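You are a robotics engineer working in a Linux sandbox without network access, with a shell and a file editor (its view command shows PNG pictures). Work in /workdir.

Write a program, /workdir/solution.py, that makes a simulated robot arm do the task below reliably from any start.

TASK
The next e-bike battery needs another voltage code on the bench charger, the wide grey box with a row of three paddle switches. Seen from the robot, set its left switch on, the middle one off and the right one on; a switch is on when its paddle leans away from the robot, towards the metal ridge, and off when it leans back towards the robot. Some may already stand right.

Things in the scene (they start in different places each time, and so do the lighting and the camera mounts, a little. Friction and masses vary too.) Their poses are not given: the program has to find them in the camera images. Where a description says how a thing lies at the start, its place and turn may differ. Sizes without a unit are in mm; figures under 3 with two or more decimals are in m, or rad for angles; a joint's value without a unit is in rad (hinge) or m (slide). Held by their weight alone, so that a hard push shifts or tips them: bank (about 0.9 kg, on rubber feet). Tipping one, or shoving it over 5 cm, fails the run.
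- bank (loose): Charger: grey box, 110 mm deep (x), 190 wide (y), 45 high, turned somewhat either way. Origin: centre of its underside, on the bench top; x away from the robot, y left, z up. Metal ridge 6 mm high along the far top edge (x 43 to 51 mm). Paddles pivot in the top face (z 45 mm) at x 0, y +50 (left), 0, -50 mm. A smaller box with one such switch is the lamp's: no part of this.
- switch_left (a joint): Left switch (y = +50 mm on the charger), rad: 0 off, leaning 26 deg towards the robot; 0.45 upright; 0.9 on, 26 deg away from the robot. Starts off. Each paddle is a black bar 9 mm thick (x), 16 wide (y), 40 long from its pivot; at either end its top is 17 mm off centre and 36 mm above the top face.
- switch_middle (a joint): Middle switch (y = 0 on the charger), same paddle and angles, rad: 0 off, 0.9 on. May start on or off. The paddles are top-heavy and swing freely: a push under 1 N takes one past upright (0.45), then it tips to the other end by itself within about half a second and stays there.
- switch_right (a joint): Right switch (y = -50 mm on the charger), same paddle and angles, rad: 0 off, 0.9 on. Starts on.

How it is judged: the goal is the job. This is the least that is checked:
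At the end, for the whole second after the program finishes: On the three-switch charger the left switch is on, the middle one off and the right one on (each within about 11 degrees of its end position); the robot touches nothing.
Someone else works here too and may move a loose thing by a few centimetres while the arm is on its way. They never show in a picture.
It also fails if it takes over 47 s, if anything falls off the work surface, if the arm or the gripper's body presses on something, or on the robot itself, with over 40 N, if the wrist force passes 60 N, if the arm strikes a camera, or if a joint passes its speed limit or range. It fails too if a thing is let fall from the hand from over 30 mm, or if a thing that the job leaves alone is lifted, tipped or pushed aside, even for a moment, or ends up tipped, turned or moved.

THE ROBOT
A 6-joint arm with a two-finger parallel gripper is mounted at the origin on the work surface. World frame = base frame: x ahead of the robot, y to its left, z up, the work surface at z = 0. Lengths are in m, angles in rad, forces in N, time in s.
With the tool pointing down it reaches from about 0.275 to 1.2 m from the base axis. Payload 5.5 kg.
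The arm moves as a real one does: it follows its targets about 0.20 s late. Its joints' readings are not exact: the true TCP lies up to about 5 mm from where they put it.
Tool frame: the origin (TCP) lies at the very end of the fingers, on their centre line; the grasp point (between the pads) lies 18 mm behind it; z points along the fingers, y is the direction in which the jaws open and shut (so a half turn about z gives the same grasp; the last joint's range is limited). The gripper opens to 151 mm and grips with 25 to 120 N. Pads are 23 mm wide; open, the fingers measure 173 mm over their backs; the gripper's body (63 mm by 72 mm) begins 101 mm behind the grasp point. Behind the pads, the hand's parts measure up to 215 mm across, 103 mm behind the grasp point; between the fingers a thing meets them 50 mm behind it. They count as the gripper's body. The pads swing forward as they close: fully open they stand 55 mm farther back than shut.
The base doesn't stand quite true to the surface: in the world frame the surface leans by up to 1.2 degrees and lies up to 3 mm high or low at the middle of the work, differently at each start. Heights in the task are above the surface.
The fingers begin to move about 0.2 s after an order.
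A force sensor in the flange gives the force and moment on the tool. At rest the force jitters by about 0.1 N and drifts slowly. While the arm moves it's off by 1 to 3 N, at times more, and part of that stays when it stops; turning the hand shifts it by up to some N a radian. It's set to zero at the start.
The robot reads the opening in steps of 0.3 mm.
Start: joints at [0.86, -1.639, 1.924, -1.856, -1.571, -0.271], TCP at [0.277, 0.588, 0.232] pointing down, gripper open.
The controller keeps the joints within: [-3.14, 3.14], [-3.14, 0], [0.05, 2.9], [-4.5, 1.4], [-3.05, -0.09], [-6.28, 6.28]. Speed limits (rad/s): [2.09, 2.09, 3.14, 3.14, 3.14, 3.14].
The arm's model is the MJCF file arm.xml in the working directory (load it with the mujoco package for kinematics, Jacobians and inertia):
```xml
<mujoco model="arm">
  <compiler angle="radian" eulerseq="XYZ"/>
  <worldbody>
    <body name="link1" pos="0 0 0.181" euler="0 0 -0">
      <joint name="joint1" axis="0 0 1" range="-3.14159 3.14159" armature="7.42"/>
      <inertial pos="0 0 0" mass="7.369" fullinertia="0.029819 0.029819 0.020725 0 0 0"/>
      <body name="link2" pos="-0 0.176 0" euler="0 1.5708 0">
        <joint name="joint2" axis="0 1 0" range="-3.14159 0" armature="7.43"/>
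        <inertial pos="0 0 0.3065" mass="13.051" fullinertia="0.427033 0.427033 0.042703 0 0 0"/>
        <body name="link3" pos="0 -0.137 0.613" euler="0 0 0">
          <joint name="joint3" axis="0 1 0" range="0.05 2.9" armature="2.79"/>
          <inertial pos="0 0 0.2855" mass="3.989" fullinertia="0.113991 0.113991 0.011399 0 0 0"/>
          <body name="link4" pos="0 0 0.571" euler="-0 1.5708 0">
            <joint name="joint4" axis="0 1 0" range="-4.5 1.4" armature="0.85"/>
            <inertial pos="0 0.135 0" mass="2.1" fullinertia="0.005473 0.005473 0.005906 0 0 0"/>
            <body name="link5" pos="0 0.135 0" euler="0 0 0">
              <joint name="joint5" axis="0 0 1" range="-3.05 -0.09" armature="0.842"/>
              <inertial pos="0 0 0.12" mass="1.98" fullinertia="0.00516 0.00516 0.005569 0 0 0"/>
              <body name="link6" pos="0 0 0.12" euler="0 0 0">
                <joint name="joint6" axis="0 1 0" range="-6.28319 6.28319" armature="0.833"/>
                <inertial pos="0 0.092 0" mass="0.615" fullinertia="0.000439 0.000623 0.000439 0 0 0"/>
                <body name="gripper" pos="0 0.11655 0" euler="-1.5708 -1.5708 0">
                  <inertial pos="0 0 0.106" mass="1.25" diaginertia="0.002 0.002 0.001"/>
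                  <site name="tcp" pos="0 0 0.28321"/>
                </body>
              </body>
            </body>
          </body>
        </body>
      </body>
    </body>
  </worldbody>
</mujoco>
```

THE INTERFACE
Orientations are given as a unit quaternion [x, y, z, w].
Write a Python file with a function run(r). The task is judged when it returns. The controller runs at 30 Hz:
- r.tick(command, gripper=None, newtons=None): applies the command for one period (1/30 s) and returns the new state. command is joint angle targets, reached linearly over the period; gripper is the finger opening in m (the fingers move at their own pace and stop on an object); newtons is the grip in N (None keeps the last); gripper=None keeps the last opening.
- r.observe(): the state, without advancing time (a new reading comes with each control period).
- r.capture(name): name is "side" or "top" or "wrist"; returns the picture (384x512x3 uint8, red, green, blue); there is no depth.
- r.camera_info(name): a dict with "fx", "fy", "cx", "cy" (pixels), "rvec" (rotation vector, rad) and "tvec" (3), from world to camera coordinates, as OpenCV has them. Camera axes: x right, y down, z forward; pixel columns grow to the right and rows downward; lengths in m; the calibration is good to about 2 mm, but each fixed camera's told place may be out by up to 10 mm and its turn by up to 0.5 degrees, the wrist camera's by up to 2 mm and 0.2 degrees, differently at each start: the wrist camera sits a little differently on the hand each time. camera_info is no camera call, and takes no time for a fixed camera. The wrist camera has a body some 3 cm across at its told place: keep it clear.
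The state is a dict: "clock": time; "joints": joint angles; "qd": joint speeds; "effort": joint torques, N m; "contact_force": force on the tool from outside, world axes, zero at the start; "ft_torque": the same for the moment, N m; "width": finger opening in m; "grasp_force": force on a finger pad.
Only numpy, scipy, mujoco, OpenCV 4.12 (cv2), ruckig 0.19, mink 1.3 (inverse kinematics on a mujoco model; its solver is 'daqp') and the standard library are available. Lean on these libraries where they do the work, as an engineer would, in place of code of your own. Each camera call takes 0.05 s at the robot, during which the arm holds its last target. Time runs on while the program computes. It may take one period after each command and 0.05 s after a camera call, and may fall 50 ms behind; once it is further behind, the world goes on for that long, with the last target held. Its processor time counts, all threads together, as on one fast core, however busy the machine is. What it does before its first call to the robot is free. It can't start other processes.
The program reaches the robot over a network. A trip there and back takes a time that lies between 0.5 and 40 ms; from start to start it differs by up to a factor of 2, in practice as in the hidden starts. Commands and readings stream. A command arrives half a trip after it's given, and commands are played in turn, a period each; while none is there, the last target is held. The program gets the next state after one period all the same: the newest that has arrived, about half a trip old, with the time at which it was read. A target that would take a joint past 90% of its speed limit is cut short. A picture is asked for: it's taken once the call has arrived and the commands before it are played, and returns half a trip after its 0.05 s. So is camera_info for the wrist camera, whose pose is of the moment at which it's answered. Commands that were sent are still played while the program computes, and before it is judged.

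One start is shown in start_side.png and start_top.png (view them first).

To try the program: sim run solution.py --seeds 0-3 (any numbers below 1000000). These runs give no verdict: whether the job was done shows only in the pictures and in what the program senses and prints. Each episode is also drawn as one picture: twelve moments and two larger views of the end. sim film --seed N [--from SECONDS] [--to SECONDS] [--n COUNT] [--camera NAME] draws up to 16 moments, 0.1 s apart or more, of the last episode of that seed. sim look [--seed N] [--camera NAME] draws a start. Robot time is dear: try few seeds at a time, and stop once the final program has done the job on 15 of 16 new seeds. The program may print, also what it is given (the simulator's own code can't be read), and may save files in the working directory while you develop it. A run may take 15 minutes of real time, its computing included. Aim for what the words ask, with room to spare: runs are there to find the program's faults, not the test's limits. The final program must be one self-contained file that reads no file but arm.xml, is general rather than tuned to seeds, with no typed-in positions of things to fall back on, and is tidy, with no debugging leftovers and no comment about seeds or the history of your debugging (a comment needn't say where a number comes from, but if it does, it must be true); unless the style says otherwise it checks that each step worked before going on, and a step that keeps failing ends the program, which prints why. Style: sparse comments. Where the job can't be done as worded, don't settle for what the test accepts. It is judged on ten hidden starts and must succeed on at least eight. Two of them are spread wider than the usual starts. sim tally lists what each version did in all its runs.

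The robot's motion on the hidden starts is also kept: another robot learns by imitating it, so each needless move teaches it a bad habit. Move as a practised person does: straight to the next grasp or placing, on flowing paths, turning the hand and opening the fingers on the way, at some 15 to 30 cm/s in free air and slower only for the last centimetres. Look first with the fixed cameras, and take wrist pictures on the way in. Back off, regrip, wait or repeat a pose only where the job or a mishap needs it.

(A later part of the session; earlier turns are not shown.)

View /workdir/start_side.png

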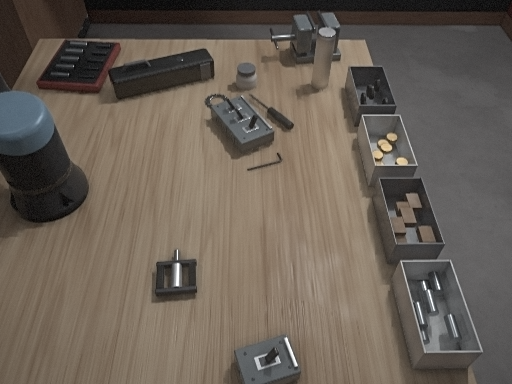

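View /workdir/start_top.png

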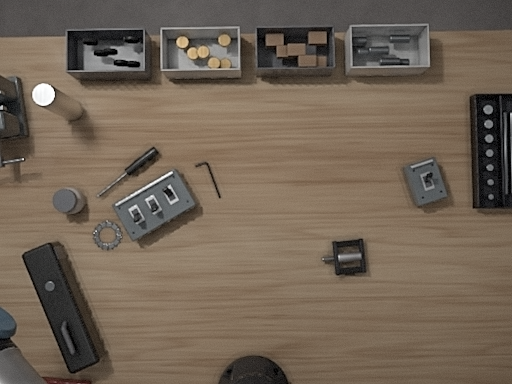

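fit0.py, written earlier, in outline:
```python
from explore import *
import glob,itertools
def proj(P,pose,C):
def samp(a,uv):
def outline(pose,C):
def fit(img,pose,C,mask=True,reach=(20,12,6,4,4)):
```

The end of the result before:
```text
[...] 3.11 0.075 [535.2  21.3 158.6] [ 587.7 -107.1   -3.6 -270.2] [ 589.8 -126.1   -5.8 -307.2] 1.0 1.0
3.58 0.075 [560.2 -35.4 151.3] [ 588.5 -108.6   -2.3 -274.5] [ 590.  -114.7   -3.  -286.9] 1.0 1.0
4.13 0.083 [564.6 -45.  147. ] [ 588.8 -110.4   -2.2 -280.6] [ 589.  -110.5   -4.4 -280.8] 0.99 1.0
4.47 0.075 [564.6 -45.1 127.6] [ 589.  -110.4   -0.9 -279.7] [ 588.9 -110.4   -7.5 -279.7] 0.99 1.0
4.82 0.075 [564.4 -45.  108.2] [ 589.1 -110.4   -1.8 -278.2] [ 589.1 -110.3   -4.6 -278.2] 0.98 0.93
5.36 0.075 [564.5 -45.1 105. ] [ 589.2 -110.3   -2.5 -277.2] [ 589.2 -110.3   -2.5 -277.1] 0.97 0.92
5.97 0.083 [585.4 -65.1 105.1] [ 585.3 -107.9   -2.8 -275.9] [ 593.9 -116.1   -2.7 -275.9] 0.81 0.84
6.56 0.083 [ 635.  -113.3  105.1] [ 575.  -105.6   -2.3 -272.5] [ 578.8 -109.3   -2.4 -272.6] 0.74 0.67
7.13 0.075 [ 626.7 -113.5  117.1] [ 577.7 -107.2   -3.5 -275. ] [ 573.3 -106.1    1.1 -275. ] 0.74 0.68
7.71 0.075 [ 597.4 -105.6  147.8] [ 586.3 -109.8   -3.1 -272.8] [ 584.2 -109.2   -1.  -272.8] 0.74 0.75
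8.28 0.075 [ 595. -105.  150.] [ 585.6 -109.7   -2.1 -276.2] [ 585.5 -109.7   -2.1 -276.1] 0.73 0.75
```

```bash
cd /workdir; python - <<'E'
from fit0 import *
np.set_printoptions(precision=1,suppress=True,linewidth=200)
D=pickle.load(open('data/e_0.560_0.020.pkl','rb'))
pr=None
for i,(s,q) in enumerate(D['log'][:150]):
    x=fk(s['joints'])[0];c=fk(q)[0]
    v=np.linalg.norm(fk(s['joints']+1e-3*s['qd'])[0]-x)*1e6
    if i%2==0 or 44<i<64: print(i,round(s['clock'],3),c*1000,(x-c)*1000,round(v),s['contact_force'],round(s['width'],4),round(s['grasp_force'],1))
E
```

```text
0 0.267 [276.8 588.1 232. ] [-0.  0.  0.] 2 [-0.  -0.1 -0.1] 0.1507 0.0
2 0.333 [276.8 588.  232. ] [-0.1  0.2  0.1] 1 [-0.1  0.3 -0.2] 0.1507 0.0
4 0.4 [277.2 587.3 231.9] [-0.4  0.8  0.2] 0 [0.  0.2 0.2] 0.1507 0.0
6 0.467 [277.8 586.  231.7] [-1.   2.   0.4] 3 [-0.2  0.2  0.3] 0.1496 0.0
8 0.533 [279.  583.8 231.3] [-1.9  3.8  0.6] 10 [-0.3  0.6 -0.4] 0.1428 0.0
10 0.6 [280.6 580.5 230.8] [-3.2  6.3  1. ] 19 [-0.5  0.2 -0.1] 0.1343 0.0
12 0.733 [282.9 576.  230. ] [-3.6  7.2  1.1] 41 [-0.5 -0.1 -0.3] 0.1127 0.0
14 0.8 [285.9 570.2 229.1] [-5.5 10.8  1.7] 35 [-0.7  0.9 -0.1] 0.0999 0.0
16 0.867 [289.6 563.  227.9] [-7.9 15.5  2.5] 54 [-0.4  0.4 -0.8] 0.0863 0.0
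18 0.933 [294.  554.3 226.5] [-10.3  20.2   3.3] 80 [-0.3  0.6 -1.4] 0.0751 0.0
20 1.0 [299.1 544.3 224.9] [-12.6  24.9   4.1] 105 [ 0.2  1.1 -0.9] 0.0644 0.0
22 1.067 [305.  532.8 223. ] [-14.9  29.5   4.8] 131 [-0.2  2.2 -0. ] 0.0538 0.0
24 1.2 [311.6 519.9 220.9] [-12.2  24.4   4. ] 160 [ 2.5  0.4 -0.8] 0.0325 0.0
26 1.267 [318.8 505.7 218.6] [-15.3  30.6   5.1] 125 [ 0.5  0.5 -0.2] 0.0218 0.0
28 1.333 [326.7 490.2 216.1] [-19.1  37.9   6.2] 156 [-0.9  1.3 -0.4] 0.0112 0.0
30 1.4 [335.2 473.5 213.4] [-22.1  44.1   7.3] 198 [ 0.9  2.7 -0.6] 0.0011 0.0
32 1.467 [344.3 455.8 210.5] [-24.6  49.1   8.1] 233 [ 1.3  0.5 -0.3] 0.0 0.0
34 1.533 [353.8 437.2 207.5] [-26.5  53.2   8.8] 262 [ 0.4  1.3 -0.6] 0.0 0.0
36 1.667 [363.7 417.8 204.4] [-19.4  39.8   6.6] 273 [ 4.6 -3.5 -0. ] 0.0 0.0
38 1.733 [373.9 397.7 201.1] [-22.9  46.2   7.6] 206 [ 3.6  0.  -0.3] 0.0 0.0
40 1.8 [384.4 377.2 197.8] [-26.8  53.9   8.9] 240 [ 1.3  0.8 -0.3] -0.0 0.0
42 1.867 [395.  356.3 194.4] [-29.4  59.3   9.8] 285 [ 3.6 -0.6  0.3] -0.0 0.0
44 1.933 [405.8 335.3 191. ] [-31.   62.7  10.3] 316 [ 4.9 -0.7  0.8] -0.0 0.0
45 1.967 [411.2 324.7 189.3] [-31.4  63.8  10.5] 327 [ 4.9 -2.6 -0.3] 0.0 0.0
46 2.0 [416.5 314.2 187.6] [-31.8  64.6  10.6] 336 [ 3.8 -1.8  0.6] -0.0 0.0
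47 2.033 [421.9 303.7 185.9] [-32.   65.2  10.7] 341 [ 5.6 -0.9  0.5] 0.0 0.0
48 2.142 [427.2 293.3 184.2] [-20.6  43.1   7. ] 307 [ 4.6 -3.6  0. ] 0.0 0.0
49 2.175 [432.4 283.  182.5] [-21.8  45.2   7.4] 248 [ 4.5 -5.4 -0.4] 0.0 0.0
50 2.208 [437.7 272.8 180.9] [-23.7  48.6   7.9] 222 [ 2.2 -3.2 -0. ] 0.0 0.0
51 2.242 [442.8 262.7 179.2] [-25.6  52.    8.5] 231 [ 4.5 -3.   0.5] -0.0 0.0
52 2.275 [447.9 252.7 177.6] [-27.1  54.8   8.9] 251 [ 5.3 -1.   0.8] -0.0 0.0
53 2.308 [452.9 242.9 176. ] [-28.1  57.    9.3] 273 [ 4.  -0.8  1.8] -0.0 0.0
54 2.342 [457.8 233.3 174.5] [-28.8  58.3   9.5] 290 [ 5.2 -1.3  0.1] -0.0 0.0
55 2.375 [462.6 223.9 172.9] [-29.1  59.1   9.6] 303 [ 3.3 -3.5  0.2] -0.0 0.0
56 2.408 [467.3 214.7 171.4] [-29.1  59.3   9.6] 311 [ 6.1 -3.3 -0.5] 0.0 0.0
57 2.442 [471.9 205.7 170. ] [-29.   59.1   9.6] 315 [ 5.  -2.1 -1.6] 0.0 0.0
58 2.475 [476.3 197.  168.6] [-28.6  58.5   9.5] 318 [ 4.2 -3.3 -0.3] 0.0 0.0
59 2.508 [480.7 188.5 167.2] [-28.2  57.6   9.3] 317 [ 3.8 -5.5 -1.4] 0.0 0.0
60 2.608 [484.8 180.3 165.9] [-18.5  38.7   6.2] 280 [ 6.5 -7.4 -1.1] 0.0 0.0
61 2.642 [488.9 172.4 164.6] [-18.8  39.    6.3] 229 [ 7.  -7.5 -0.9] 0.0 0.0
62 2.675 [492.7 164.9 163.4] [-19.6  40.3   6.4] 202 [ 6.3 -5.  -0.8] 0.0 0.0
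63 2.708 [496.4 157.6 162.2] [-20.5  41.6   6.6] 201 [ 5.1 -3.9 -1.1] -0.0 0.0
64 2.742 [500.  150.6 161.1] [-20.9  42.5   6.8] 210 [ 6.  -3.3 -1.9] 0.0 0.0
66 2.808 [506.6 137.7 159. ] [-21.   42.5   6.8] 226 [ 6.  -5.3 -0.4] -0.0 0.0
68 2.875 [512.4 126.2 157.1] [-20.   40.6   6.6] 228 [ 6.3 -6.8 -0.2] 0.0 0.0
70 2.942 [517.6 116.2 155.5] [-18.4  37.4   6.1] 219 [ 7.3 -5.4 -0.3] 0.0 0.0
72 3.075 [522.  107.5 154.1] [-10.9  22.4   3.6] 171 [ 6.7 -6.8  0.6] 0.0 0.0
74 3.142 [525.7 100.3 152.9] [-10.4  21.2   3.4] 119 [ 6.1 -7.4  0. ] 0.0 0.0
76 3.208 [528.6  94.5 152. ] [-10.1  20.2   3.3] 113 [ 5.3 -7.7 -0.1] 0.0 0.0
78 3.275 [530.9  90.  151.2] [-9.1 18.2  2.9] 110 [ 6.2 -7.2  0.4] 0.0 0.0
80 3.342 [532.6  86.7 150.7] [-7.6 15.2  2.5] 100 [ 6.1 -8.4 -0.5] 0.0 0.0
82 3.408 [533.7  84.5 150.3] [-6. 12.  2.] 85 [ 5.  -8.1  0.2] 0.0 0.0
84 3.542 [534.4  83.2 150.1] [-2.7  5.4  0.9] 49 [ 6.4 -8.2 -1.2] 0.0 0.0
86 3.608 [534.7  82.6 150. ] [-1.9  3.7  0.6] 31 [ 5.7 -7.6 -1.2] 0.0 0.0
88 3.675 [534.8  82.4 150. ] [-1.2  2.4  0.4] 21 [ 5.5 -7.8 -0.3] 0.0 0.0
90 3.742 [534.8  82.4 150. ] [-0.7  1.4  0.2] 14 [ 5.6 -8.1 -0.3] -0.0 0.0
92 3.808 [534.8  82.4 149.3] [-0.4  0.7  0.9] 8 [ 5.8 -8.  -0.7] 0.0 0.0
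94 3.875 [534.8  82.4 147.1] [-0.2  0.4  2.9] 6 [ 6.  -7.8 -0.1] -0.0 0.0
96 3.942 [534.8  82.4 143.1] [-0.   0.2  6.5] 11 [ 5.6 -7.4 -0.3] -0.0 0.0
98 4.083 [534.8  82.4 137.6] [0.1 0.  8.1] 42 [ 6.  -8.3  0. ] 0.0 0.0
100 4.15 [534.8  82.4 131. ] [-0.   0.  12.3] 33 [ 5.7 -7.9  0.2] -0.0 0.0
102 4.217 [534.8  82.4 124. ] [ 0.1  0.  16.5] 53 [ 6.5 -8.3  1.5] 0.0 0.0
104 4.283 [534.8  82.4 117.4] [ 0.2 -0.  18.8] 75 [ 6.  -7.9  0.4] 0.0 0.0
106 4.417 [534.8  82.4 111.9] [ 0.1 -0.  12.8] 85 [ 5.2 -7.3 -0.4] 0.0 0.0
108 4.483 [534.8  82.4 107.9] [-0.1  0.  12. ] 60 [ 5.7 -7.3 -0.5] 0.0 0.0
110 4.55 [534.8  82.4 105.7] [-0.   0.  10.3] 57 [ 6.6 -7.  -0.2] 0.0 0.0
112 4.617 [534.8  82.4 105. ] [0.  0.  7.3] 51 [ 5.7 -8.2 -0.3] -0.0 0.0
114 4.75 [534.8  82.4 105. ] [-0.1  0.   2.3] 23 [ 5.7 -8.5  0.3] -0.0 0.0
116 4.817 [534.8  82.4 105. ] [-0.1  0.   1.2] 12 [ 5.9 -7.8 -0.4] 0.0 0.0
118 4.883 [534.8  82.4 105. ] [-0.1  0.   0.6] 6 [ 5.8 -7.9  0. ] 0.0 0.0
120 4.95 [534.8  82.4 105. ] [-0.   0.   0.3] 4 [ 6.  -7.6 -0.2] -0.0 0.0
122 5.017 [534.8  82.4 105. ] [-0.  -0.   0.1] 2 [ 5.7 -7.9  0. ] -0.0 0.0
124 5.083 [534.8  82.4 105. ] [-0.  -0.   0.1] 2 [ 5.9 -7.9  0. ] 0.0 0.0
126 5.15 [534.8  82.4 105. ] [-0.  0.  0.] 1 [ 5.6 -7.8 -0.1] 0.0 0.0
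128 5.283 [534.8  82.4 105. ] [-0.  0. -0.] 0 [ 6.  -7.8 -0.1] -0.0 0.0
130 5.35 [535.   82.2 105. ] [-0.2  0.2  0. ] 1 [ 6.  -7.5  0.5] 0.0 0.0
132 5.417 [536.1  80.9 105. ] [-1.3  1.5 -0. ] 1 [ 5.8 -7.7 -0.2] 0.0 0.0
134 5.483 [538.7  77.9 105. ] [-3.7  4.3  0. ] 7 [ 5.6 -7.7  0.1] -0.0 0.0
136 5.55 [543.   72.9 105. ] [-7.4  8.6  0. ] 23 [ 5.5 -7.3  0.8] -0.0 0.0
138 5.617 [549.   66.1 105. ] [-11.8  13.7  -0. ] 48 [ 4.8 -6.7  0.4] -0.0 0.0
140 5.683 [556.2  57.7 105. ] [-16.3  18.8  -0. ] 80 [ 5.8 -6.6  0.9] -0.0 0.0
142 5.75 [564.3  48.3 105. ] [-20.2  23.4  -0. ] 113 [ 5.4 -7.7  0.4] -0.0 0.0
144 5.892 [572.8  38.6 105. ] [-15.5  18.2   0.1] 144 [ 6.4 -9.9  1. ] 0.0 0.0
146 5.958 [580.9  29.3 105. ] [-18.3  21.4   0.1] 107 [ 6.4 -7.3  0.3] 0.0 0.0
148 6.025 [588.1  20.9 105. ] [-20.6  23.9   0.1] 128 [ 5.3 -6.6  0.8] 0.0 0.0
```

```bash
cd /workdir; cat > solution.py <<'E'
"""Set the charger's switches to on, off, on by tipping the paddles with the shut fingers."""
import itertools

import cv2
import mujoco
import numpy as np
from scipy.spatial.transform import Rotation

cv2.setNumThreads(1)

DT = 1 / 30
EXPOSURE_LEAD = 0.05  # a picture is this much older than the state that follows it
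ACCEL = 0.6
FREE_SPEED = 0.28
NEAR_SPEED = 0.08
FORCE_LIMIT = 10.0
MAX_PUSHES = 3
MAX_MISSES = 4
DEADLINE = 40.0

# Charger frame. Poses are (x, y, z, yaw).
HALF = np.array([0.055, 0.095, 0.0225])
TOP = 0.045
LEAN = 0.45
NAMES = ("left", "middle", "right")
SWITCH_Y = (0.05, 0.0, -0.05)
WANTED = (True, False, True)

# Fingertip places in the charger frame; x is measured from the pivot, against the push.
START_X = 0.043
END_X = 0.009
PUSH_Z = TOP + 0.024
CLEAR_Z = TOP + 0.053
VIEW_X = -0.025
VIEW_Z = TOP + 0.115

CELL = 0.005
MIN_MATCH = 0.45
MIN_FIT = 0.7
# The shut hand's outline in the wrist picture.
HAND = np.array([(235, 192), (270, 192), (272, 208), (309, 210), (352, 335),
                 (375, 384), (110, 384), (138, 335), (195, 210), (233, 208)])


class Failure(Exception):
    pass


def turn(yaw):
    c, s = np.cos(yaw), np.sin(yaw)
    return np.array([[c, -s, 0], [s, c, 0], [0, 0, 1]])


def place(pose, point):
    return np.append(pose[:3] + turn(pose[3]) @ point, pose[3])


def extrinsics(info):
    return Rotation.from_rotvec(info["rvec"]).as_matrix(), np.asarray(info["tvec"])


class Picture:
    def __init__(self, image, info, rot, shift, hidden=None):
        self.lens = np.array([[info["fx"], 0, info["cx"]], [0, info["fy"], info["cy"]], [0, 0, 1]])
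        self.rot, self.shift = rot, shift
        self.eye = -rot.T @ shift
        red, green, blue = cv2.split(cv2.GaussianBlur(image.astype(np.float32), (0, 0), 0.8))
        self.light = red + green + blue + 10
        self.warmth = (red - blue) / self.light
        if hidden is not None:
            mask = cv2.fillPoly(np.zeros(red.shape, np.uint8), [hidden], 1) > 0
            self.light[mask] = self.warmth[mask] = np.nan

    def project(self, pose, points):
        rays = ((points @ turn(pose[3]).T + pose[:3]) @ self.rot.T + self.shift) @ self.lens.T
        return rays[..., :2] / rays[..., 2:]


def sample(layer, pixels):
    return cv2.remap(layer, pixels.astype(np.float32), None, cv2.INTER_LINEAR,
                     borderMode=cv2.BORDER_CONSTANT, borderValue=np.nan)


def kernels(yaw):
    """Contrast filters: the box against the bench, and its face against the three paddles."""
    u, v = np.meshgrid(*[np.arange(-27, 28) * CELL] * 2, indexing="ij")
    x, y = np.cos(yaw) * u + np.sin(yaw) * v, np.cos(yaw) * v - np.sin(yaw) * u
    rim = np.maximum(abs(x) - HALF[0], abs(y) - HALF[1])
    aside = np.min([abs(y - row) for row in SWITCH_Y], axis=0)
    box, bench = rim < -0.002, (rim > 0.003) & (rim < 0.022)
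    paddles = (abs(x) < 0.016) & (aside < 0.006)
    face = (rim < -0.006) & (x < 0.038) & ((abs(x) > 0.028) | (aside > 0.013))
    return [(a / a.sum() - b / b.sum()).astype(np.float32) for a, b in ((box, bench), (face, paddles))]


def search(picture, centre, span, yaws):
    """Best match of the charger in the plane of its top face: (pose, score)."""
    xs, ys = (c + np.arange(-s, s, CELL) for c, s in zip(centre, span))
    grid = np.stack(np.broadcast_arrays(xs[:, None], ys[None], TOP), axis=-1)
    pixels = picture.project(np.zeros(4), grid)
    warmth, light = sample(picture.warmth, pixels), np.log(sample(picture.light, pixels))
    if np.isnan(warmth).all():
        return np.zeros(4), 0.0
    grey = np.clip((float(np.nanpercentile(warmth, 65)) - 0.05 - warmth) / 0.08, 0, 1)
    grey, light = np.nan_to_num(grey, nan=0.3), np.nan_to_num(light, nan=np.nanmedian(light))
    best = np.zeros(4), 0.0
    for yaw in yaws:
        box, paddles = kernels(yaw)
        score = cv2.filter2D(grey, -1, box) * np.clip(0.3 + 2 * cv2.filter2D(light, -1, paddles), 0, 1)
        _, peak, _, (col, row) = cv2.minMaxLoc(score)
        if peak > best[1]:
            best = np.array([xs[row], ys[col], 0, yaw]), peak
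    return best


def outline(pose, eye):
    """Points on the box's silhouette, and the directions of their edges."""
    middle = np.array([0, 0, HALF[2]])
    eye = turn(pose[3]).T @ (eye - pose[:3]) - middle
    points, along = [], []
    for (a, b, c), sb, sc in itertools.product(((0, 1, 2), (1, 0, 2)), (-1, 1), (-1, 1)):
        if (sb * eye[b] > HALF[b]) != (sc * eye[c] > HALF[c]):
            for s in np.arange(0.006 - HALF[a], HALF[a] - 0.005, 0.004):
                point = np.zeros(3)
                point[[a, b, c]] = s, sb * HALF[b], sc * HALF[c]
                points.append(point + middle)
                along.append(np.eye(3)[a])
    return np.array(points), np.array(along)


def refine(picture, pose, reaches, height_prior):
    """Fit the silhouette to the grey-to-wood edge: (pose, share of the outline that agrees)."""
    pose, height = pose.copy(), pose[2]
    prior = np.diag([1e2, 1e2, height_prior, 1])
    for reach in reaches:
        points, along = outline(pose, picture.eye)
        pixels = picture.project(pose, points)
        normals = (picture.project(pose, points + 0.001 * along) - pixels)[:, ::-1] * [1, -1]
        outward = np.sign(((pixels - pixels.mean(0)) * normals).sum(1))
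        normals *= (outward / np.linalg.norm(normals, axis=1))[:, None]

        steps = np.arange(-reach - 2, reach + 2.1, 0.5)
        profile = sample(picture.warmth, pixels[:, None] + steps[:, None] * normals[:, None])
        seen = np.isfinite(profile[:, abs(steps) <= 2]).all(1)
        rise, steps = np.nan_to_num(profile[:, 6:] - profile[:, :-6]), steps[3:-3]
        peak = rise.max(1, keepdims=True)
        mass = np.clip(rise - 0.6 * peak, 0, None) * (abs(steps - steps[rise.argmax(1), None]) < 3)
        offset = mass @ steps / (mass.sum(1) + 1e-9)
        found = seen & (peak[:, 0] > 0.04)
        if found.sum() < 25:
            return pose, 0.0

        # The side faces mirror the wood, so the lower edges count for little.
        trust = np.where(points[:, 2] > HALF[2], 1.0, 0.02)
        jac = np.stack([((picture.project(pose + 1e-4 * axis, points) - pixels) * normals).sum(1)
                        for axis in np.eye(4)], axis=1) / 1e-4
        pull = prior @ [0, 0, height - pose[2], 0]
        weight = trust * found
        for _ in range(6):
            step = np.linalg.solve(jac.T * weight @ jac + prior, jac.T * weight @ offset + pull)
            error = offset - jac @ step
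            weight = trust * found / (1 + (8 * error / reach) ** 2)
        pose += step
    return pose, trust @ (found & (abs(error) < 1.2)) / (trust @ seen)


def tip_shade(picture, pose, switch, on):
    """Brightness, relative to the top face, where that paddle's tip would be; None if hidden."""
    angle = LEAN if on else -LEAN
    length, side = np.meshgrid(np.linspace(0.032, 0.038, 4), np.linspace(-0.005, 0.005, 5))
    tip = np.stack([length * np.sin(angle), side + SWITCH_Y[switch], TOP + length * np.cos(angle)], -1)
    x, y = np.meshgrid(np.linspace(-0.045, 0.035, 9), np.linspace(-0.08, 0.08, 17))
    face = np.stack([x, y, np.full_like(x, TOP)], -1)
    tip, face = (sample(picture.light, picture.project(pose, points)) for points in (tip, face))
    if np.isnan(tip).mean() > 0.4:
        return None
    return np.nanmedian(tip) / np.nanmedian(face)


def read_switch(picture, pose, switch):
    """True if on, False if off, None if the picture doesn't tell."""
    on, off = (tip_shade(picture, pose, switch, state) for state in (True, False))
    if on is not None and off is not None:
        return bool(on < off) if max(on, off) > 1.2 * min(on, off) else None
    if on is not None and on < 0.7:
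        return True
    if off is not None and off < 0.7:
        return False
    return None


class Charger:
    """What is known of the charger: its pose and the state of each switch."""

    def __init__(self, r):
        info = r.camera_info("top")
        for _ in range(MAX_MISSES):
            picture = Picture(r.capture("top"), info, *extrinsics(info))
            rough, score = search(picture, (0.6, 0.0), (0.42, 0.6), np.radians(np.arange(-70, 71, 10)))
            if score > MIN_MATCH:
                break
        else:
            raise Failure("the top camera doesn't show the charger")
        pose, fit = refine(picture, rough, (6, 4, 4), 1e9)
        self.pose = pose if fit > 0.5 else rough
        self.on = [read_switch(picture, self.pose, k) for k in range(3)]

    def update(self, picture):
        """Take in a wrist picture; returns each switch's reading, or None if the charger isn't found."""
        reaches = 16, 10, 6, 4, 4
        pose, fit = refine(picture, self.pose, reaches, 1e5)
        if fit < 0.9:
            yaws = self.pose[3] + np.radians(np.arange(-30, 31, 10))
            rough, _ = search(picture, self.pose[:2], (0.22, 0.22), yaws)
            rough[2] = self.pose[2]
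            pose, fit = max((pose, fit), refine(picture, rough, reaches, 1e5), key=lambda f: f[1])
        if fit < MIN_FIT or abs(pose[2]) > 0.025:
            return None
        self.pose = pose
        readings = [read_switch(picture, pose, k) for k in range(3)]
        self.on = [old if new is None else new for old, new in zip(self.on, readings)]
        return readings

    def next_switch(self):
        return next((k for k in range(3) if self.on[k] == (not WANTED[k])), None)

    def beside(self, switch, distance, height):
        """Hand pose on the side of the paddle that it is pushed from."""
        x = -distance if WANTED[switch] else distance
        return place(self.pose, [x, SWITCH_Y[switch], height])

    def viewpoint(self, near):
        y = (turn(self.pose[3]).T @ (near - self.pose)[:3])[1]
        return place(self.pose, [VIEW_X, np.clip(y, SWITCH_Y[2], SWITCH_Y[0]), VIEW_Z])


class Arm:
    """Keeps the tool pointing down and plays a sum of overlapping straight strokes."""

    def __init__(self, r):
        self.r = r
        self.model = mujoco.MjModel.from_xml_path("arm.xml")
        self.data = mujoco.MjData(self.model)
        self.state = r.observe()
        self.joints = np.array(self.state["joints"])
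        self.wrist = r.camera_info("wrist")
        rot, shift = extrinsics(self.wrist)
        tcp, axes = self.tool(self.joints)
        self.mount = rot @ axes, rot @ tcp + shift
        self.halt()

    def tool(self, joints):
        self.data.qpos[:] = joints
        mujoco.mj_kinematics(self.model, self.data)
        mujoco.mj_comPos(self.model, self.data)
        return self.data.site_xpos[0].copy(), self.data.site_xmat[0].reshape(3, 3).copy()

    def solve(self, pose):
        wanted = turn(pose[3]) @ np.diag([1, -1, -1])
        joints, jac = self.joints.copy(), np.zeros((6, 6))
        for _ in range(3):
            tcp, axes = self.tool(joints)
            mujoco.mj_jacSite(self.model, self.data, jac[:3], jac[3:], 0)
            error = np.append(pose[:3] - tcp, Rotation.from_matrix(wanted @ axes.T).as_rotvec())
            joints += np.linalg.solve(jac, error)
        low, high = self.model.jnt_range.T
        if (joints < low + 0.02).any() or (joints > high - 0.02).any():
            raise Failure("the charger is out of reach")
        return joints

    def halt(self):
        tcp, axes = self.tool(self.state["joints"])
        self.goal = np.append(tcp, np.arctan2(axes[1, 0], axes[0, 0]))
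        self.strokes, self.time, self.end = [], 0.0, 0.0

    def move(self, goal, speed=FREE_SPEED, overlap=np.inf):
        """Add a stroke that begins `overlap` seconds before the others end, or at once."""
        delta = goal - self.goal
        length = np.linalg.norm(delta * [1, 1, 1, 0.15])
        if length < 1e-5:
            return
        ramp = max(min(speed / ACCEL, np.sqrt(length / ACCEL)), 0.12)
        span = max(length / speed, ramp)
        start = max(self.time, self.end - overlap)
        self.strokes.append((delta, start, span, ramp))
        self.goal, self.end = goal, max(self.end, start + span + ramp)

    def move_level(self, goal, overlap=np.inf):
        self.move(np.array([goal[0], goal[1], self.goal[2], goal[3]]), overlap=overlap)

    def move_height(self, z, overlap=np.inf):
        self.move(self.goal + [0, 0, z - self.goal[2], 0], overlap=overlap)

    def target(self):
        def covered(t, ramp):
            if t > ramp:
                return t - ramp / 2
            return max(t - ramp / np.pi * np.sin(np.pi * t / ramp), 0) / 2

        pose = self.goal.copy()
        for delta, start, span, ramp in self.strokes:
            t = self.time - start
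            pose -= delta * (1 - (covered(t, ramp) - covered(t - span, ramp)) / span)
        return pose

    def play(self, leave=0.0, guarded=False):
        """Play until `leave` seconds are left; a guarded play halts on a bump and returns False."""
        baseline = np.array(self.state["contact_force"])
        while self.time < self.end - leave:
            self.time += DT
            self.joints = self.solve(self.target())
            self.state = self.r.tick(self.joints, gripper=0.0, newtons=25)
            if guarded and np.linalg.norm(self.state["contact_force"] - baseline) > FORCE_LIMIT:
                self.halt()
                return False
        return True

    def pause(self, seconds):
        self.end = max(self.end, self.time) + seconds
        self.play()

    def look(self):
        before = self.state
        image = self.r.capture("wrist")
        self.state = after = self.r.observe()
        share = np.clip(1 - EXPOSURE_LEAD / max(after["clock"] - before["clock"], 1e-6), 0, 1)
        tcp, axes = self.tool((1 - share) * np.array(before["joints"]) + share * np.array(after["joints"]))
        rot = self.mount[0] @ axes.T
        return Picture(image, self.wrist, rot, self.mount[1] - rot @ tcp, HAND)


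def travel(arm, goal):
    """Up first or down last, with the corner rounded."""
    if goal[2] > arm.goal[2] + 0.01:
        arm.move_height(goal[2], overlap=0.1)
        arm.move_level(goal, overlap=(arm.end - arm.time) * 0.4)
    else:
        arm.move_level(goal)
        arm.move_height(goal[2], overlap=0.45)


def push(arm, charger, switch):
    """Drop in beside the paddle and take it past upright; False if the hand met something hard."""
    arm.move(charger.beside(switch, START_X, CLEAR_Z))
    arm.move(charger.beside(switch, START_X, PUSH_Z), NEAR_SPEED, overlap=0.22)
    arm.move(charger.beside(switch, END_X, PUSH_Z), NEAR_SPEED, overlap=0.15)
    return arm.play(leave=0.05, guarded=True)


def approach(arm, charger):
    switch = charger.next_switch()
    arm.move(charger.viewpoint(arm.goal) if switch is None else charger.beside(switch, START_X, VIEW_Z))
    arm.play(leave=0.45)
    charger.update(arm.look())


def set_switches(arm, charger):
    pushes, misses, pushed, unsure = [0, 0, 0], 0, None, False
    while arm.state["clock"] < DEADLINE:
        switch = None if unsure else charger.next_switch()
        if switch is None:
            travel(arm, charger.viewpoint(arm.goal))
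            arm.play()
        else:
            goal = charger.beside(switch, START_X, CLEAR_Z)
            travel(arm, goal)
            arm.play(leave=0.35)

        readings = charger.update(arm.look())
        needed = range(3) if switch is None else [] if pushed is None else [pushed]
        unsure = readings is None or any(readings[k] is None for k in needed)
        if unsure:
            misses += 1
            if misses > MAX_MISSES:
                raise Failure("the wrist camera can't make out the charger's switches")
            if switch is None:
                arm.pause(0.3)
            continue
        pushed = None
        if switch is None and tuple(readings) == WANTED:
            return
        if switch is None or switch != charger.next_switch():
            continue
        if np.linalg.norm((charger.beside(switch, START_X, CLEAR_Z) - goal)[:3]) > 0.012:
            continue

        if pushes[switch] == MAX_PUSHES:
            raise Failure(f"the {NAMES[switch]} switch is still wrong after {MAX_PUSHES} pushes")
        pushes[switch] += 1
        if push(arm, charger, switch):
            charger.on[switch], pushed = WANTED[switch], switch
        else:
            print(f"bumped at the {NAMES[switch]} switch, looking again")
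            unsure = True
    raise Failure("out of time")


def run(r):
    try:
        arm = Arm(r)
        charger = Charger(r)
        approach(arm, charger)
        set_switches(arm, charger)
        print("done: left on, middle off, right on")
    except Failure as reason:
        print(f"stopped: {reason}")
E
cat > off1.py <<'E'
import solution as S, numpy as np, pickle, glob, cv2, time
from fit0 import wcam
np.set_printoptions(precision=1,suppress=True,linewidth=200)
class FR:
    def __init__(s,im,i):s.im,s.i=im,i
    def camera_info(s,n):return s.i
    def capture(s,n):return s.im
def sh(p,pose):return ' '.join('/'.join('--- ' if v is None else '%.2f'%v for v in (S.tip_shade(p,pose,k,True),S.tip_shade(p,pose,k,False))) for k in range(3))
if __name__=='__main__':
  for f in sorted(glob.glob('data/e_*')):
    D=pickle.load(open(f,'rb'));t=time.time();c=S.Charger(FR(*D['top']));print(f,c.pose*1000,c.on,time.time()-t)
    for im,s1,s2,k in D['pics'][4:]:
        a=1-.05/(s2['clock']-s1['clock']);K,R,t=wcam(D,s1['joints']*(1-a)+a*s2['joints'])
        t0=time.time();p=S.Picture(im,D['wi'],R,t,S.HAND);rd=c.update(p);t0=time.time()-t0
        print(round(s2['clock'],2),c.pose*1000,rd,round(S.refine(p,c.pose,(4,),1e5)[1],2),sh(p,c.pose),round(t0,3))
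  i0=D['top'][1]
  for i in range(2,44):
    im=cv2.imread(f'pics/look_{i}.png')[:,:,::-1].copy();c=S.Charger(FR(im,i0));p=S.Picture(im,i0,*S.extrinsics(i0))
    ys=np.radians(np.arange(-70,71,10));b,sc=S.search(p,(.6,0),(.42,.6),ys)
    uv=p.project(c.pose,np.array([0,0,.045])).astype(int);im2=im.copy();cv2.circle(im2,tuple(map(int,uv)),48,(150,120,90),-1)
    print(i+2,c.pose*1000,c.on,round(sc,2),round(S.search(S.Picture(im2,i0,*S.extrinsics(i0)),(.6,0),(.42,.6),ys)[1],2),round(S.refine(p,c.pose,(4,),1e9)[1],2),sh(p,c.pose))
E
python off1.py
```

```text
data/e_0.485_0.130.pkl [481.6 126.6  -0.   93.6] [False, True, True] 0.127593994140625
2.66 [492.  106.   -5.3  87.1] [False, True, True] 1.0 0.99/0.62 0.55/1.02 0.53/0.99 0.017
3.13 [491.2 110.8  -5.   92.4] [False, True, True] 0.94 0.83/0.60 0.57/1.27 0.59/1.06 0.018
3.61 [491.3 113.7  -1.8  92.5] [False, True, True] 0.92 0.90/0.52 0.47/1.34 0.55/1.24 0.018
4.16 [491.3 113.7  -2.   92.6] [False, True, True] 0.94 0.90/0.56 0.46/1.31 0.53/1.23 0.017
4.5 [491.4 113.8  -1.6  92.9] [False, True, True] 0.96 0.91/0.50 0.45/1.31 0.54/1.17 0.016
4.84 [491.7 113.9  -0.9  92.3] [False, True, True] 0.95 0.90/0.49 0.44/1.31 0.55/1.09 0.016
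5.39 [491.7 113.9  -1.   92.9] [False, True, True] 0.96 0.89/0.48 0.45/1.30 0.53/1.10 0.017
6.0 [491.8 113.7  -1.1  92.4] [False, True, True] 1.0 0.92/0.45 0.44/1.09 0.54/1.03 0.017
6.58 [489.8 113.5  -1.6  89.8] [None, None, True] 0.98 --- /---  --- /---  0.58/---  0.017
7.16 [489.5 113.2  -1.   90.2] [True, None, True] 0.98 0.51/---  --- /---  0.58/---  0.018
7.73 [491.  113.4  -1.8  90.6] [False, True, True] 0.98 0.94/0.39 0.57/---  0.58/1.01 0.017
8.31 [491.1 113.5  -1.5  89.2] [False, True, True] 0.99 0.94/0.40 0.55/1.06 0.57/1.00 0.017
data/e_0.560_0.020.pkl [ 557.    19.3    0.  -363. ] [False, False, True] 0.1207430362701416
2.58 [ 552.2   10.9   -0.6 -358.9] [False, False, None] 0.93 0.89/0.35 1.01/0.47 --- /1.13 0.017
3.04 [ 551.2   14.1    0.9 -352.6] [False, False, True] 0.98 1.22/0.35 1.12/0.45 0.41/1.09 0.017
3.51 [ 551.4   14.8    2.2 -352.2] [False, False, True] 1.0 0.81/0.43 0.72/0.38 0.42/1.23 0.017
4.05 [ 551.    14.8    1.7 -349.6] [False, False, True] 1.0 0.81/0.42 0.79/0.45 0.44/1.16 0.018
4.38 [ 551.1   14.8    1.8 -351.1] [False, False, True] 1.0 0.82/0.37 0.70/0.40 0.41/1.12 0.018
4.72 [ 551.4   14.7    2.  -350.1] [False, False, True] 1.0 0.84/0.30 0.67/0.37 0.40/1.06 0.017
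5.25 [ 551.3   14.8    1.9 -350.8] [False, False, True] 1.0 0.84/0.32 0.64/0.37 0.41/1.06 0.018
5.86 [ 551.2   14.6    1.7 -352.3] [None, False, True] 0.99 0.83/---  0.71/0.31 0.43/1.02 0.018
6.42 [ 550.5   14.8    2.1 -358.3] [None, None, True] 0.98 --- /---  --- /---  0.41/---  0.017
6.99 [ 550.6   14.7    2.2 -358.2] [None, None, None] 0.98 --- /---  --- /---  --- /---  0.016
7.56 [ 550.9   14.6    2.1 -355.9] [False, None, True] 0.98 0.87/0.27 0.80/---  0.42/0.99 0.018
8.13 [ 551.    14.6    2.3 -355.5] [False, None, True] 0.98 0.87/0.28 0.80/---  0.42/0.99 0.017
data/e_0.585_0.115.pkl [ 584.7  113.9   -0.  -329.6] [False, False, True] 0.11998224258422852
2.62 [ 588.2  119.6   -0.4 -333.1] [False, False, True] 0.96 1.02/0.45 1.00/0.43 0.40/0.98 0.017
3.08 [ 587.7  118.    -2.2 -328.5] [False, False, True] 1.0 1.22/0.49 1.17/0.47 0.46/0.99 0.018
3.55 [ 587.9  118.7   -2.5 -324.9] [False, False, True] 1.0 0.95/0.46 0.96/0.44 0.48/1.17 0.018
4.08 [ 587.8  118.7   -2.5 -325.6] [False, False, True] 1.0 0.96/0.48 0.96/0.45 0.49/1.19 0.017
4.42 [ 587.9  118.6   -2.4 -325.1] [False, False, True] 0.99 0.95/0.47 0.95/0.46 0.50/1.14 0.016
4.74 [ 588.1  118.7   -2.  -325.3] [False, False, True] 0.99 0.96/0.48 0.95/0.42 0.50/1.09 0.017
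5.28 [ 588.1  118.8   -2.2 -325.6] [False, False, True] 0.99 0.97/0.46 0.95/0.44 0.49/1.10 0.017
5.88 [ 589.3  118.3   -0.7 -325. ] [False, False, True] 0.95 0.97/0.46 0.98/0.44 0.41/1.02 0.017
6.44 [ 576.   122.7   -1.4 -326.2] [None, None, None] 0.89 --- /---  --- /---  --- /---  0.051
7.01 [ 576.7  122.4   -1.2 -324.4] [None, None, None] 0.93 --- /---  --- /---  --- /---  0.017
7.58 [ 588.6  118.3   -1.  -322.4] [False, None, True] 0.98 0.98/0.38 0.96/---  0.41/1.02 0.017
8.14 [ 588.8  118.3   -0.8 -321.2] [False, False, True] 0.98 0.99/0.43 0.96/0.39 0.38/1.04 0.018
data/e_0.595_-0.105.pkl [ 596.  -106.     0.  -281.2] [False, True, True] 0.12460851669311523
2.63 [ 587.4 -116.2   -0.1 -288.9] [False, None, None] 0.95 0.99/0.43 --- /0.99 --- /---  0.017
3.11 [ 588.4 -113.7   -4.5 -282.6] [False, True, True] 1.0 1.12/0.46 0.46/1.05 0.43/1.01 0.018
3.58 [ 589.  -110.6   -2.6 -278.5] [False, True, True] 1.0 0.87/0.43 0.49/1.32 0.46/1.18 0.017
4.13 [ 588.9 -110.4   -3.  -280.7] [False, True, True] 1.0 0.86/0.40 0.49/1.25 0.46/1.13 0.016
4.47 [ 588.9 -110.4   -3.  -279.1] [False, True, True] 0.99 0.87/0.42 0.48/1.24 0.46/1.08 0.017
4.82 [ 589.1 -110.3   -2.7 -278.1] [False, True, True] 1.0 0.90/0.40 0.52/1.16 0.46/0.98 0.018
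5.36 [ 589.2 -110.3   -2.5 -277.2] [False, True, True] 0.98 0.90/0.40 0.52/1.13 0.46/1.01 0.018
5.97 [ 590.8 -111.7   -2.3 -280.5] [False, True, True] 0.99 0.88/0.33 0.47/0.88 0.44/0.88 0.017
6.56 [ 589.4 -110.7   -2.5 -284. ] [None, None, True] 0.98 --- /---  --- /---  0.41/---  0.017
7.13 [ 588.6 -110.3   -2.1 -281.2] [None, None, None] 0.98 --- /---  --- /---  --- /---  0.016
7.71 [ 589.1 -110.6   -2.3 -281.8] [False, True, True] 0.98 0.87/0.29 0.38/---  0.39/1.03 0.017
8.28 [ 589.  -110.6   -2.1 -280.1] [False, True, True] 0.98 0.87/0.32 0.39/---  0.41/1.03 0.016
4 [ 569.   -80.5    0.  -603. ] [False, False, True] 0.85 0.47 1.0 1.31/0.46 1.36/0.46 0.45/0.98
5 [601.   18.5   0.  225.5] [False, True, True] 0.74 0.32 0.99 1.40/0.48 0.40/1.02 0.41/1.02
6 [ 647.5   50.8   -0.  -280.5] [False, True, True] 0.66 0.42 1.0 1.23/0.50 0.54/0.95 0.55/0.95
7 [ 620.5  178.1   -0.  -434.6] [False, False, True] 0.91 0.45 1.0 1.51/0.51 1.43/0.49 0.52/1.05
8 [534.4 167.7  -0.  375.4] [False, False, True] 0.82 0.43 0.99 1.37/0.47 1.41/0.45 0.48/1.05
9 [507.   12.8   0.  590.1] [False, False, True] 0.82 0.34 1.0 1.24/0.51 1.23/0.52 0.38/1.12
10 [ 547.7 -103.4   -0.  -312.5] [False, False, True] 0.83 0.39 0.99 1.30/0.56 1.31/0.54 0.43/1.15
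11 [ 627.4   28.9   -0.  -322.1] [False, True, True] 0.92 0.44 0.99 1.25/0.48 0.43/0.98 0.45/0.97
12 [620.7 249.3   0.  108.6] [False, False, True] 0.74 0.37 0.99 1.58/0.38 1.58/0.40 0.35/0.92
13 [522.2 128.8  -0.  156.9] [False, True, True] 0.75 0.27 1.0 1.60/0.52 0.45/1.18 0.42/1.11
14 [ 663.1 -102.8   -0.   261.2] [False, True, True] 0.74 0.49 1.0 1.35/0.41 0.48/0.95 0.48/0.97
15 [ 499.9  116.4   -0.  -304.2] [False, False, True] 0.59 0.23 1.0 1.36/0.56 1.33/0.54 0.56/1.28
16 [446.   56.5  -0.   66. ] [False, True, True] 0.8 0.43 1.0 1.09/0.41 0.45/1.10 0.45/1.13
17 [ 492.9 -172.3    0.  -472.1] [False, True, True] 0.73 0.28 1.0 1.27/0.47 0.52/0.91 0.54/0.89
18 [562.3  92.5  -0.   -3.3] [False, True, True] 0.79 0.41 1.0 1.25/0.61 0.60/0.99 0.63/1.05
19 [ 519.2  -67.5    0.  -437.9] [False, False, True] 0.8 0.43 1.0 1.31/0.53 1.43/0.48 0.44/1.25
20 [470.5 -26.8  -0.   97.5] [False, True, True] 0.85 0.37 1.0 1.22/0.44 0.54/1.14 0.55/1.20
21 [611.7 201.8  -0.  227.7] [False, True, None] 0.68 0.31 1.0 1.50/0.56 0.69/0.86 0.75/0.83
22 [500.5 -90.5   0.  336.6] [False, False, True] 0.82 0.37 0.97 1.16/0.55 1.14/0.50 0.43/0.87
23 [603.4 109.7  -0.   73.7] [False, False, True] 0.79 0.37 0.99 1.54/0.43 1.58/0.46 0.45/1.01
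24 [ 621.7  -48.3    0.  -237.8] [False, False, True] 0.76 0.46 0.99 1.48/0.49 1.36/0.44 0.36/1.01
25 [532.3 -87.6  -0.  -58.4] [False, False, True] 0.7 0.35 1.0 1.25/0.51 1.20/0.52 0.59/1.00
26 [527.8 -49.7  -0.  388. ] [False, True, True] 0.73 0.36 1.0 1.22/0.47 0.55/1.19 0.53/1.24
27 [ 647.2 -136.4   -0.    54.3] [False, False, None] 0.82 0.45 1.0 1.44/0.58 1.43/0.59 0.66/0.64
28 [526.5 185.3  -0.  178.7] [False, True, True] 0.71 0.44 1.0 1.43/0.43 0.42/1.10 0.43/1.15
29 [621.6 -13.1   0.   25.4] [False, False, True] 0.66 0.3 1.0 1.64/0.45 1.53/0.46 0.51/1.00
30 [ 496.  -124.3    0.   306.8] [False, False, True] 0.78 0.28 1.0 1.18/0.45 1.18/0.39 0.37/1.27
31 [ 538.1  -96.3    0.  -378.3] [False, True, True] 0.78 0.33 1.0 1.16/0.48 0.44/0.90 0.44/0.94
32 [665.9 -28.9   0.  -66. ] [False, True, True] 0.68 0.36 1.0 1.37/0.39 0.40/0.79 0.40/0.77
33 [599.2  34.2   0.   28.8] [False, True, True] 0.9 0.4 1.0 1.27/0.46 0.41/0.80 0.40/0.80
34 [ 485.   143.1   -0.  -140. ] [False, True, True] 0.73 0.23 1.0 1.32/0.53 0.54/1.36 0.52/1.31
35 [639.1 -13.    0.  169.6] [False, False, True] 0.68 0.28 1.0 1.11/0.67 1.04/0.66 0.66/0.87
36 [ 654.8   -4.7    0.  -295.2] [False, None, None] 0.79 0.42 1.0 1.65/0.63 0.79/0.73 0.82/0.69
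37 [ 518.7  -75.1    0.  -149.9] [False, True, True] 0.72 0.35 1.0 1.31/0.40 0.39/0.91 0.38/0.81
38 [ 648.  -201.7   -0.  -316. ] [False, None, None] 0.82 0.42 1.0 1.39/0.53 0.67/0.68 0.70/0.65
39 [ 623.8  124.5   -0.  -268.4] [False, True, True] 0.74 0.35 1.0 1.49/0.37 0.39/1.09 0.40/1.02
40 [ 539.4    8.4    0.  -455.1] [False, False, True] 0.68 0.36 1.0 1.35/0.60 1.34/0.58 0.50/1.09
41 [628.2 229.   -0.  487.6] [False, False, True] 0.8 0.26 0.99 1.26/0.45 1.35/0.47 0.49/0.86
42 [ 658.5  -94.3    0.  -265.7] [False, False, False] 0.82 0.33 1.0 1.53/0.59 1.49/0.62 0.80/0.56
43 [ 614.1 -267.9    0.   100.2] [False, False, True] 0.85 0.44 0.98 1.37/0.46 1.35/0.43 0.44/1.07
44 [ 625.    79.1   -0.  -212.1] [False, False, True] 0.86 0.42 0.99 1.40/0.52 1.27/0.41 0.35/1.04
45 [ 591.9 -190.4    0.   357.1] [False, False, True] 0.81 0.45 1.0 1.44/0.46 1.48/0.41 0.35/1.26
```

```bash
cd /workdir; python - <<'E'
s=open('solution.py').read()
a=s.index('def outline');b=s.index('def refine')
s=s[:a]+'''def outline(pose, eye):
    """Points on those edges of the top face that show against the bench: (points, along, outward)."""
    eye = turn(pose[3]).T @ (eye - pose[:3])
    rows = []
    for (a, b), sign in itertools.product(((0, 1), (1, 0)), (-1, 1)):
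        along, outward = np.eye(3)[a], sign * np.eye(3)[b]
        if eye @ outward < HALF[b] + 0.005:
            for s in np.arange(0.006 - HALF[a], HALF[a] - 0.005, 0.004):
                rows.append((s * along + HALF[b] * outward + [0, 0, TOP], along, outward))
    return np.swapaxes(rows, 0, 1)


'''+s[b:]
s=s.replace('HALF = np.array([0.055, 0.095, 0.0225])','HALF = (0.055, 0.095)')
s=s.replace('''        points, along = outline(pose, picture.eye)''','''        points, along, outward = outline(pose, picture.eye)''')
s=s.replace('''        outward = np.sign(((pixels - pixels.mean(0)) * normals).sum(1))
        normals *= (outward / np.linalg.norm(normals, axis=1))[:, None]
''','''        sign = np.sign(((picture.project(pose, points + 0.001 * outward) - pixels) * normals).sum(1))
        normals *= (sign / np.linalg.norm(normals, axis=1))[:, None]
''')
s=s.replace('''        # The side faces mirror the wood, so the lower edges count for little.
        trust = np.where(points[:, 2] > HALF[2], 1.0, 0.02)
''','')
s=s.replace('weight = trust * found / (1','weight = found / (1').replace('weight = trust * found','weight = 1.0 * found')
s=s.replace('return pose, trust @ (found & (abs(error) < 1.2)) / (trust @ seen)','return pose, (found & (abs(error) < 1.2)).sum() / seen.sum()')
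s=s.replace('''    pose, height = pose.copy(), pose[2]
    prior = np.diag([1e2, 1e2, height_prior, 1])''','''    first, pose = pose, pose.copy()
    prior = np.diag([1e4, 1e4, height_prior, 1])''').replace("pull = prior @ [0, 0, height - pose[2], 0]","pull = prior @ (first - pose)")
s=s.replace('EXPOSURE_LEAD = 0.05 ','EXPOSURE_LEAD = 0.054 ').replace('is this much','is about this much')
s=s.replace('Fit the silhouette to','Fit the outline to').replace('share of the outline that agrees','share of it that agrees')
open('solution.py','w').write(s)
E
sed -i 's/1-.05\//1-.054\//' off1.py; python off1.py | head -52
cat > mkdev.sh <<'E'
cat solution.py > dev.py; cat >> dev.py <<'F'
import pickle
_run=run;LOG={'ticks':[],'looks':[],'caps':[]}
class Rec:
    def __init__(s,r):s.r=r
    def tick(s,q,**k):
        st=s.r.tick(q,**k);LOG['ticks'].append((st,np.array(q)));return st
    def observe(s):return s.r.observe()
    def capture(s,n):
        im=s.r.capture(n);LOG['caps'].append((n,im));return im
    def camera_info(s,n):
        i=s.r.camera_info(n);LOG[n]=i;return i
_up=Charger.update
def up(self,p):
    old=self.pose.copy();LOG.setdefault('first',old);rd=_up(self,p)
    LOG['looks'].append(dict(im=LOG['caps'][-1][1],rot=p.rot,shift=p.shift,old=old,pose=self.pose.copy(),rd=rd,n=len(LOG['ticks'])))
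    print('%.2f'%LOG['ticks'][-1][0]['clock'],np.round((self.pose-old)*1000,1),rd)
    return rd
Charger.update=up
def run(r):
    _run(Rec(r));p=LOG['first'];n='data/r_%.3f_%.3f.pkl'%(p[0],p[1]);print(n,np.round(p,3))
    pickle.dump(LOG,open('/workdir/'+n,'wb'))
F
E
sh mkdev.sh; sim run dev.py --seeds 0-3
```

```text
data/e_0.485_0.130.pkl [481.6 126.5  -0.   93.6] [False, True, True] 0.08791971206665039
2.66 [492.1 107.4  -4.9  89.4] [False, True, True] 1.0 0.99/0.62 0.55/1.02 0.53/0.99 0.009
3.13 [491.2 111.6  -4.8  93.4] [False, True, True] 0.93 0.83/0.60 0.57/1.28 0.59/1.06 0.013
3.61 [491.3 113.9  -1.7  93.1] [False, True, True] 0.92 0.90/0.52 0.47/1.34 0.55/1.24 0.013
4.16 [491.3 113.7  -1.9  92.7] [False, True, True] 0.94 0.90/0.56 0.46/1.31 0.53/1.23 0.011
4.5 [491.4 113.8  -1.3  92.8] [False, True, True] 0.97 0.91/0.50 0.45/1.31 0.54/1.17 0.009
4.84 [491.7 113.9  -0.7  92.2] [False, True, True] 0.95 0.90/0.49 0.44/1.31 0.55/1.09 0.01
5.39 [491.7 113.9  -1.   92.9] [False, True, True] 0.96 0.89/0.48 0.45/1.30 0.53/1.10 0.01
6.0 [491.5 113.9  -0.9  90.6] [False, True, True] 0.99 0.92/0.45 0.44/1.11 0.54/1.03 0.009
6.58 [489.6 113.6  -1.6  89.7] [None, None, True] 1.0 --- /---  --- /---  0.57/---  0.012
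7.16 [489.8 113.3  -1.2  90.2] [True, None, True] 1.0 0.51/---  --- /---  0.58/---  0.008
7.73 [491.1 113.5  -1.9  90.4] [False, True, True] 1.0 0.94/0.39 0.57/---  0.58/1.01 0.008
8.31 [491.2 113.5  -1.5  89.3] [False, True, True] 1.0 0.94/0.40 0.55/1.06 0.56/1.00 0.008
data/e_0.560_0.020.pkl [ 557.    19.3    0.  -362.9] [False, False, True] 0.0867612361907959
2.58 [ 552.4   13.6    0.5 -355.3] [False, False, None] 0.95 0.89/0.34 1.01/0.45 --- /1.13 0.012
3.04 [ 551.2   15.     1.1 -350.5] [False, False, True] 0.97 1.22/0.35 1.12/0.45 0.41/1.09 0.012
3.51 [ 551.3   15.1    2.3 -351.5] [False, False, True] 1.0 0.81/0.43 0.72/0.38 0.42/1.23 0.009
4.05 [ 551.3   14.8    2.2 -352.3] [False, False, True] 1.0 0.81/0.39 0.78/0.44 0.44/1.17 0.009
4.38 [ 551.6   14.7    2.6 -354.5] [False, False, True] 0.99 0.81/0.37 0.69/0.37 0.40/1.14 0.009
4.72 [ 551.7   14.7    2.3 -354.6] [False, False, True] 0.99 0.84/0.31 0.67/0.35 0.40/1.07 0.009
5.25 [ 551.6   14.7    2.1 -354.3] [False, False, True] 0.99 0.84/0.32 0.65/0.35 0.41/1.07 0.009
5.86 [ 550.8   15.     1.7 -352.4] [None, False, True] 1.0 0.83/---  0.71/0.31 0.43/1.02 0.008
6.42 [ 550.3   15.     2.1 -358.4] [None, None, True] 1.0 --- /---  --- /---  0.40/---  0.008
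6.99 [ 550.9   14.6    2.  -358.4] [None, None, None] 1.0 --- /---  --- /---  --- /---  0.007
7.56 [ 551.1   14.6    2.  -356.3] [False, None, True] 1.0 0.87/0.27 0.80/---  0.42/0.99 0.008
8.13 [ 551.    14.6    2.3 -355.7] [False, None, True] 1.0 0.87/0.28 0.81/---  0.42/0.99 0.009
data/e_0.585_0.115.pkl [ 584.7  113.9   -0.  -329.6] [False, False, True] 0.09824204444885254
2.62 [ 588.2  120.6   -0.5 -330. ] [False, False, True] 0.98 1.02/0.45 1.00/0.44 0.40/0.98 0.012
3.08 [ 587.8  119.8   -0.5 -326.3] [False, False, True] 0.99 1.23/0.52 1.18/0.47 0.47/1.01 0.015
3.55 [ 587.8  118.9   -2.3 -324.2] [False, False, True] 1.0 0.95/0.46 0.96/0.44 0.48/1.17 0.015
4.08 [ 587.8  118.8   -2.4 -325.7] [False, False, True] 1.0 0.96/0.48 0.96/0.45 0.49/1.19 0.014
4.42 [ 587.9  118.7   -2.1 -325.2] [False, False, True] 0.99 0.95/0.47 0.95/0.46 0.50/1.14 0.015
4.74 [ 588.1  118.7   -1.9 -325.3] [False, False, True] 0.99 0.96/0.48 0.95/0.42 0.50/1.09 0.014
5.28 [ 588.1  118.8   -2.2 -325.7] [False, False, True] 0.99 0.97/0.46 0.95/0.44 0.49/1.10 0.014
5.88 [ 588.9  118.7   -0.7 -324.9] [False, False, True] 0.96 0.97/0.46 0.98/0.44 0.41/1.02 0.012
6.44 [ 588.8  118.5   -1.2 -326.5] [None, None, None] 0.98 --- /---  --- /---  --- /---  0.012
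7.01 [ 587.7  118.7   -1.3 -325.1] [None, None, None] 1.0 0.88/---  --- /---  --- /---  0.012
7.58 [ 588.8  118.3   -1.1 -322.1] [False, None, True] 1.0 0.98/0.38 0.97/---  0.41/1.02 0.013
8.14 [ 588.9  118.2   -0.8 -320.9] [False, False, True] 1.0 0.99/0.43 0.96/0.39 0.38/1.05 0.012
data/e_0.595_-0.105.pkl [ 596.  -106.     0.  -281.2] [False, True, True] 0.1077275276184082
2.63 [ 596.  -106.     0.  -281.2] None 0.0 0.99/0.46 --- /0.92 --- /---  0.027
3.11 [ 588.3 -112.7   -4.4 -280.6] [False, True, True] 1.0 1.12/0.46 0.46/1.05 0.43/1.01 0.015
3.58 [ 588.9 -110.3   -2.5 -277.9] [False, True, True] 1.0 0.87/0.43 0.49/1.32 0.46/1.18 0.015
4.13 [ 588.9 -110.4   -2.9 -280.7] [False, True, True] 1.0 0.86/0.40 0.49/1.25 0.46/1.13 0.015
4.47 [ 588.9 -110.4   -2.7 -279.1] [False, True, True] 0.99 0.87/0.42 0.48/1.24 0.46/1.08 0.015
4.82 [ 589.1 -110.3   -2.5 -278.1] [False, True, True] 1.0 0.90/0.40 0.52/1.16 0.46/0.98 0.015
5.36 [ 589.2 -110.3   -2.5 -277.1] [False, True, True] 0.98 0.89/0.40 0.51/1.13 0.46/1.01 0.015
5.97 [ 590.4 -111.3   -2.3 -280.8] [False, True, True] 1.0 0.88/0.33 0.47/0.89 0.44/0.88 0.014
6.56 [ 589.3 -110.5   -2.5 -284.4] [None, None, True] 1.0 --- /---  --- /---  0.41/---  0.011
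7.13 [ 589.  -110.4   -2.4 -281.7] [None, None, None] 1.0 --- /---  --- /---  --- /---  0.011
7.71 [ 589.3 -110.7   -2.4 -282.1] [False, True, True] 1.0 0.87/0.29 0.38/---  0.39/1.03 0.013
8.28 [ 589.  -110.6   -2.1 -280.3] [False, True, True] 1.0 0.87/0.32 0.39/---  0.41/1.03 0.012
seed 0: ran (5.92 s)
  peaks (forces smoothed over 0.04 s; joint_speed as a share of its limit): {'wrist_N': 1.92, 'joint_speed': 0.25}
  printed:
    2.31 [-5.8 -4.6  0.6 11.7] [False, False, True]
    2.68 [-0.1  0.9  1.3  1.8] [False, False, True]
    4.55 [ 0.2 -1.  -0.7 -2.6] [True, False, True]
    done: left on, middle off, right on
    data/r_0.557_0.019.pkl [ 0.557  0.019  0.    -0.363]
seed 1: ran (7.3 s)
  peaks (forces smoothed over 0.04 s; joint_speed as a share of its limit): {'wrist_N': 2.14, 'joint_speed': 0.28}
  printed:
    1.82 [ 10.2 -15.   -4.2  -0.9] [False, True, True]
    2.23 [-0.2  1.8  1.3 -0.8] [False, True, True]
    3.91 [-1.   0.5  1.1  1.2] [True, True, True]
    5.92 [ 0.7 -0.1 -0.1 -3.5] [True, False, True]
    done: left on, middle off, right on
    data/r_0.482_0.127.pkl [ 0.482  0.127 -0.     0.094]
seed 2: ran (8.27 s)
  peaks (forces smoothed over 0.04 s; joint_speed as a share of its limit): {'wrist_N': 1.99, 'joint_speed': 0.26}
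  printed:
    2.76 [-7.7 -7.2 -4.6 -0.2] [False, True, True]
    3.17 [0.5 3.1 1.2 6.1] [False, True, True]
    4.88 [ 0.5 -0.4  0.9 -6.5] [True, True, True]
    6.88 [-0.8  0.   0.3  4.3] [True, False, True]
    done: left on, middle off, right on
    data/r_0.596_-0.106.pkl [ 0.596 -0.106  0.    -0.281]
seed 3: ran (5.68 s)
  peaks (forces smoothed over 0.04 s; joint_speed as a share of its limit): {'wrist_N': 1.79, 'joint_speed': 0.22}
  printed:
    2.08 [ 2.8  5.4 -1.5  2.5] [False, False, True]
    2.48 [-0.   0.1 -0.8  4.4] [False, False, True]
    4.31 [ 1.9 -1.1  0.8 -1.9] [True, False, True]
    done: left on, middle off, right on
    data/r_0.585_0.114.pkl [ 0.585  0.114 -0.    -0.33 ]
seed 0 drawn, picture: /workdir/pics/film_12_0.png
seed 1 drawn, picture: /workdir/pics/film_12_1.png
seed 2 drawn, picture: /workdir/pics/film_12_2.png
seed 3 drawn, picture: /workdir/pics/film_12_3.png
4 run
Exception ignored on flushing sys.stdout:
BrokenPipeError: [Errno 32] Broken pipe
```

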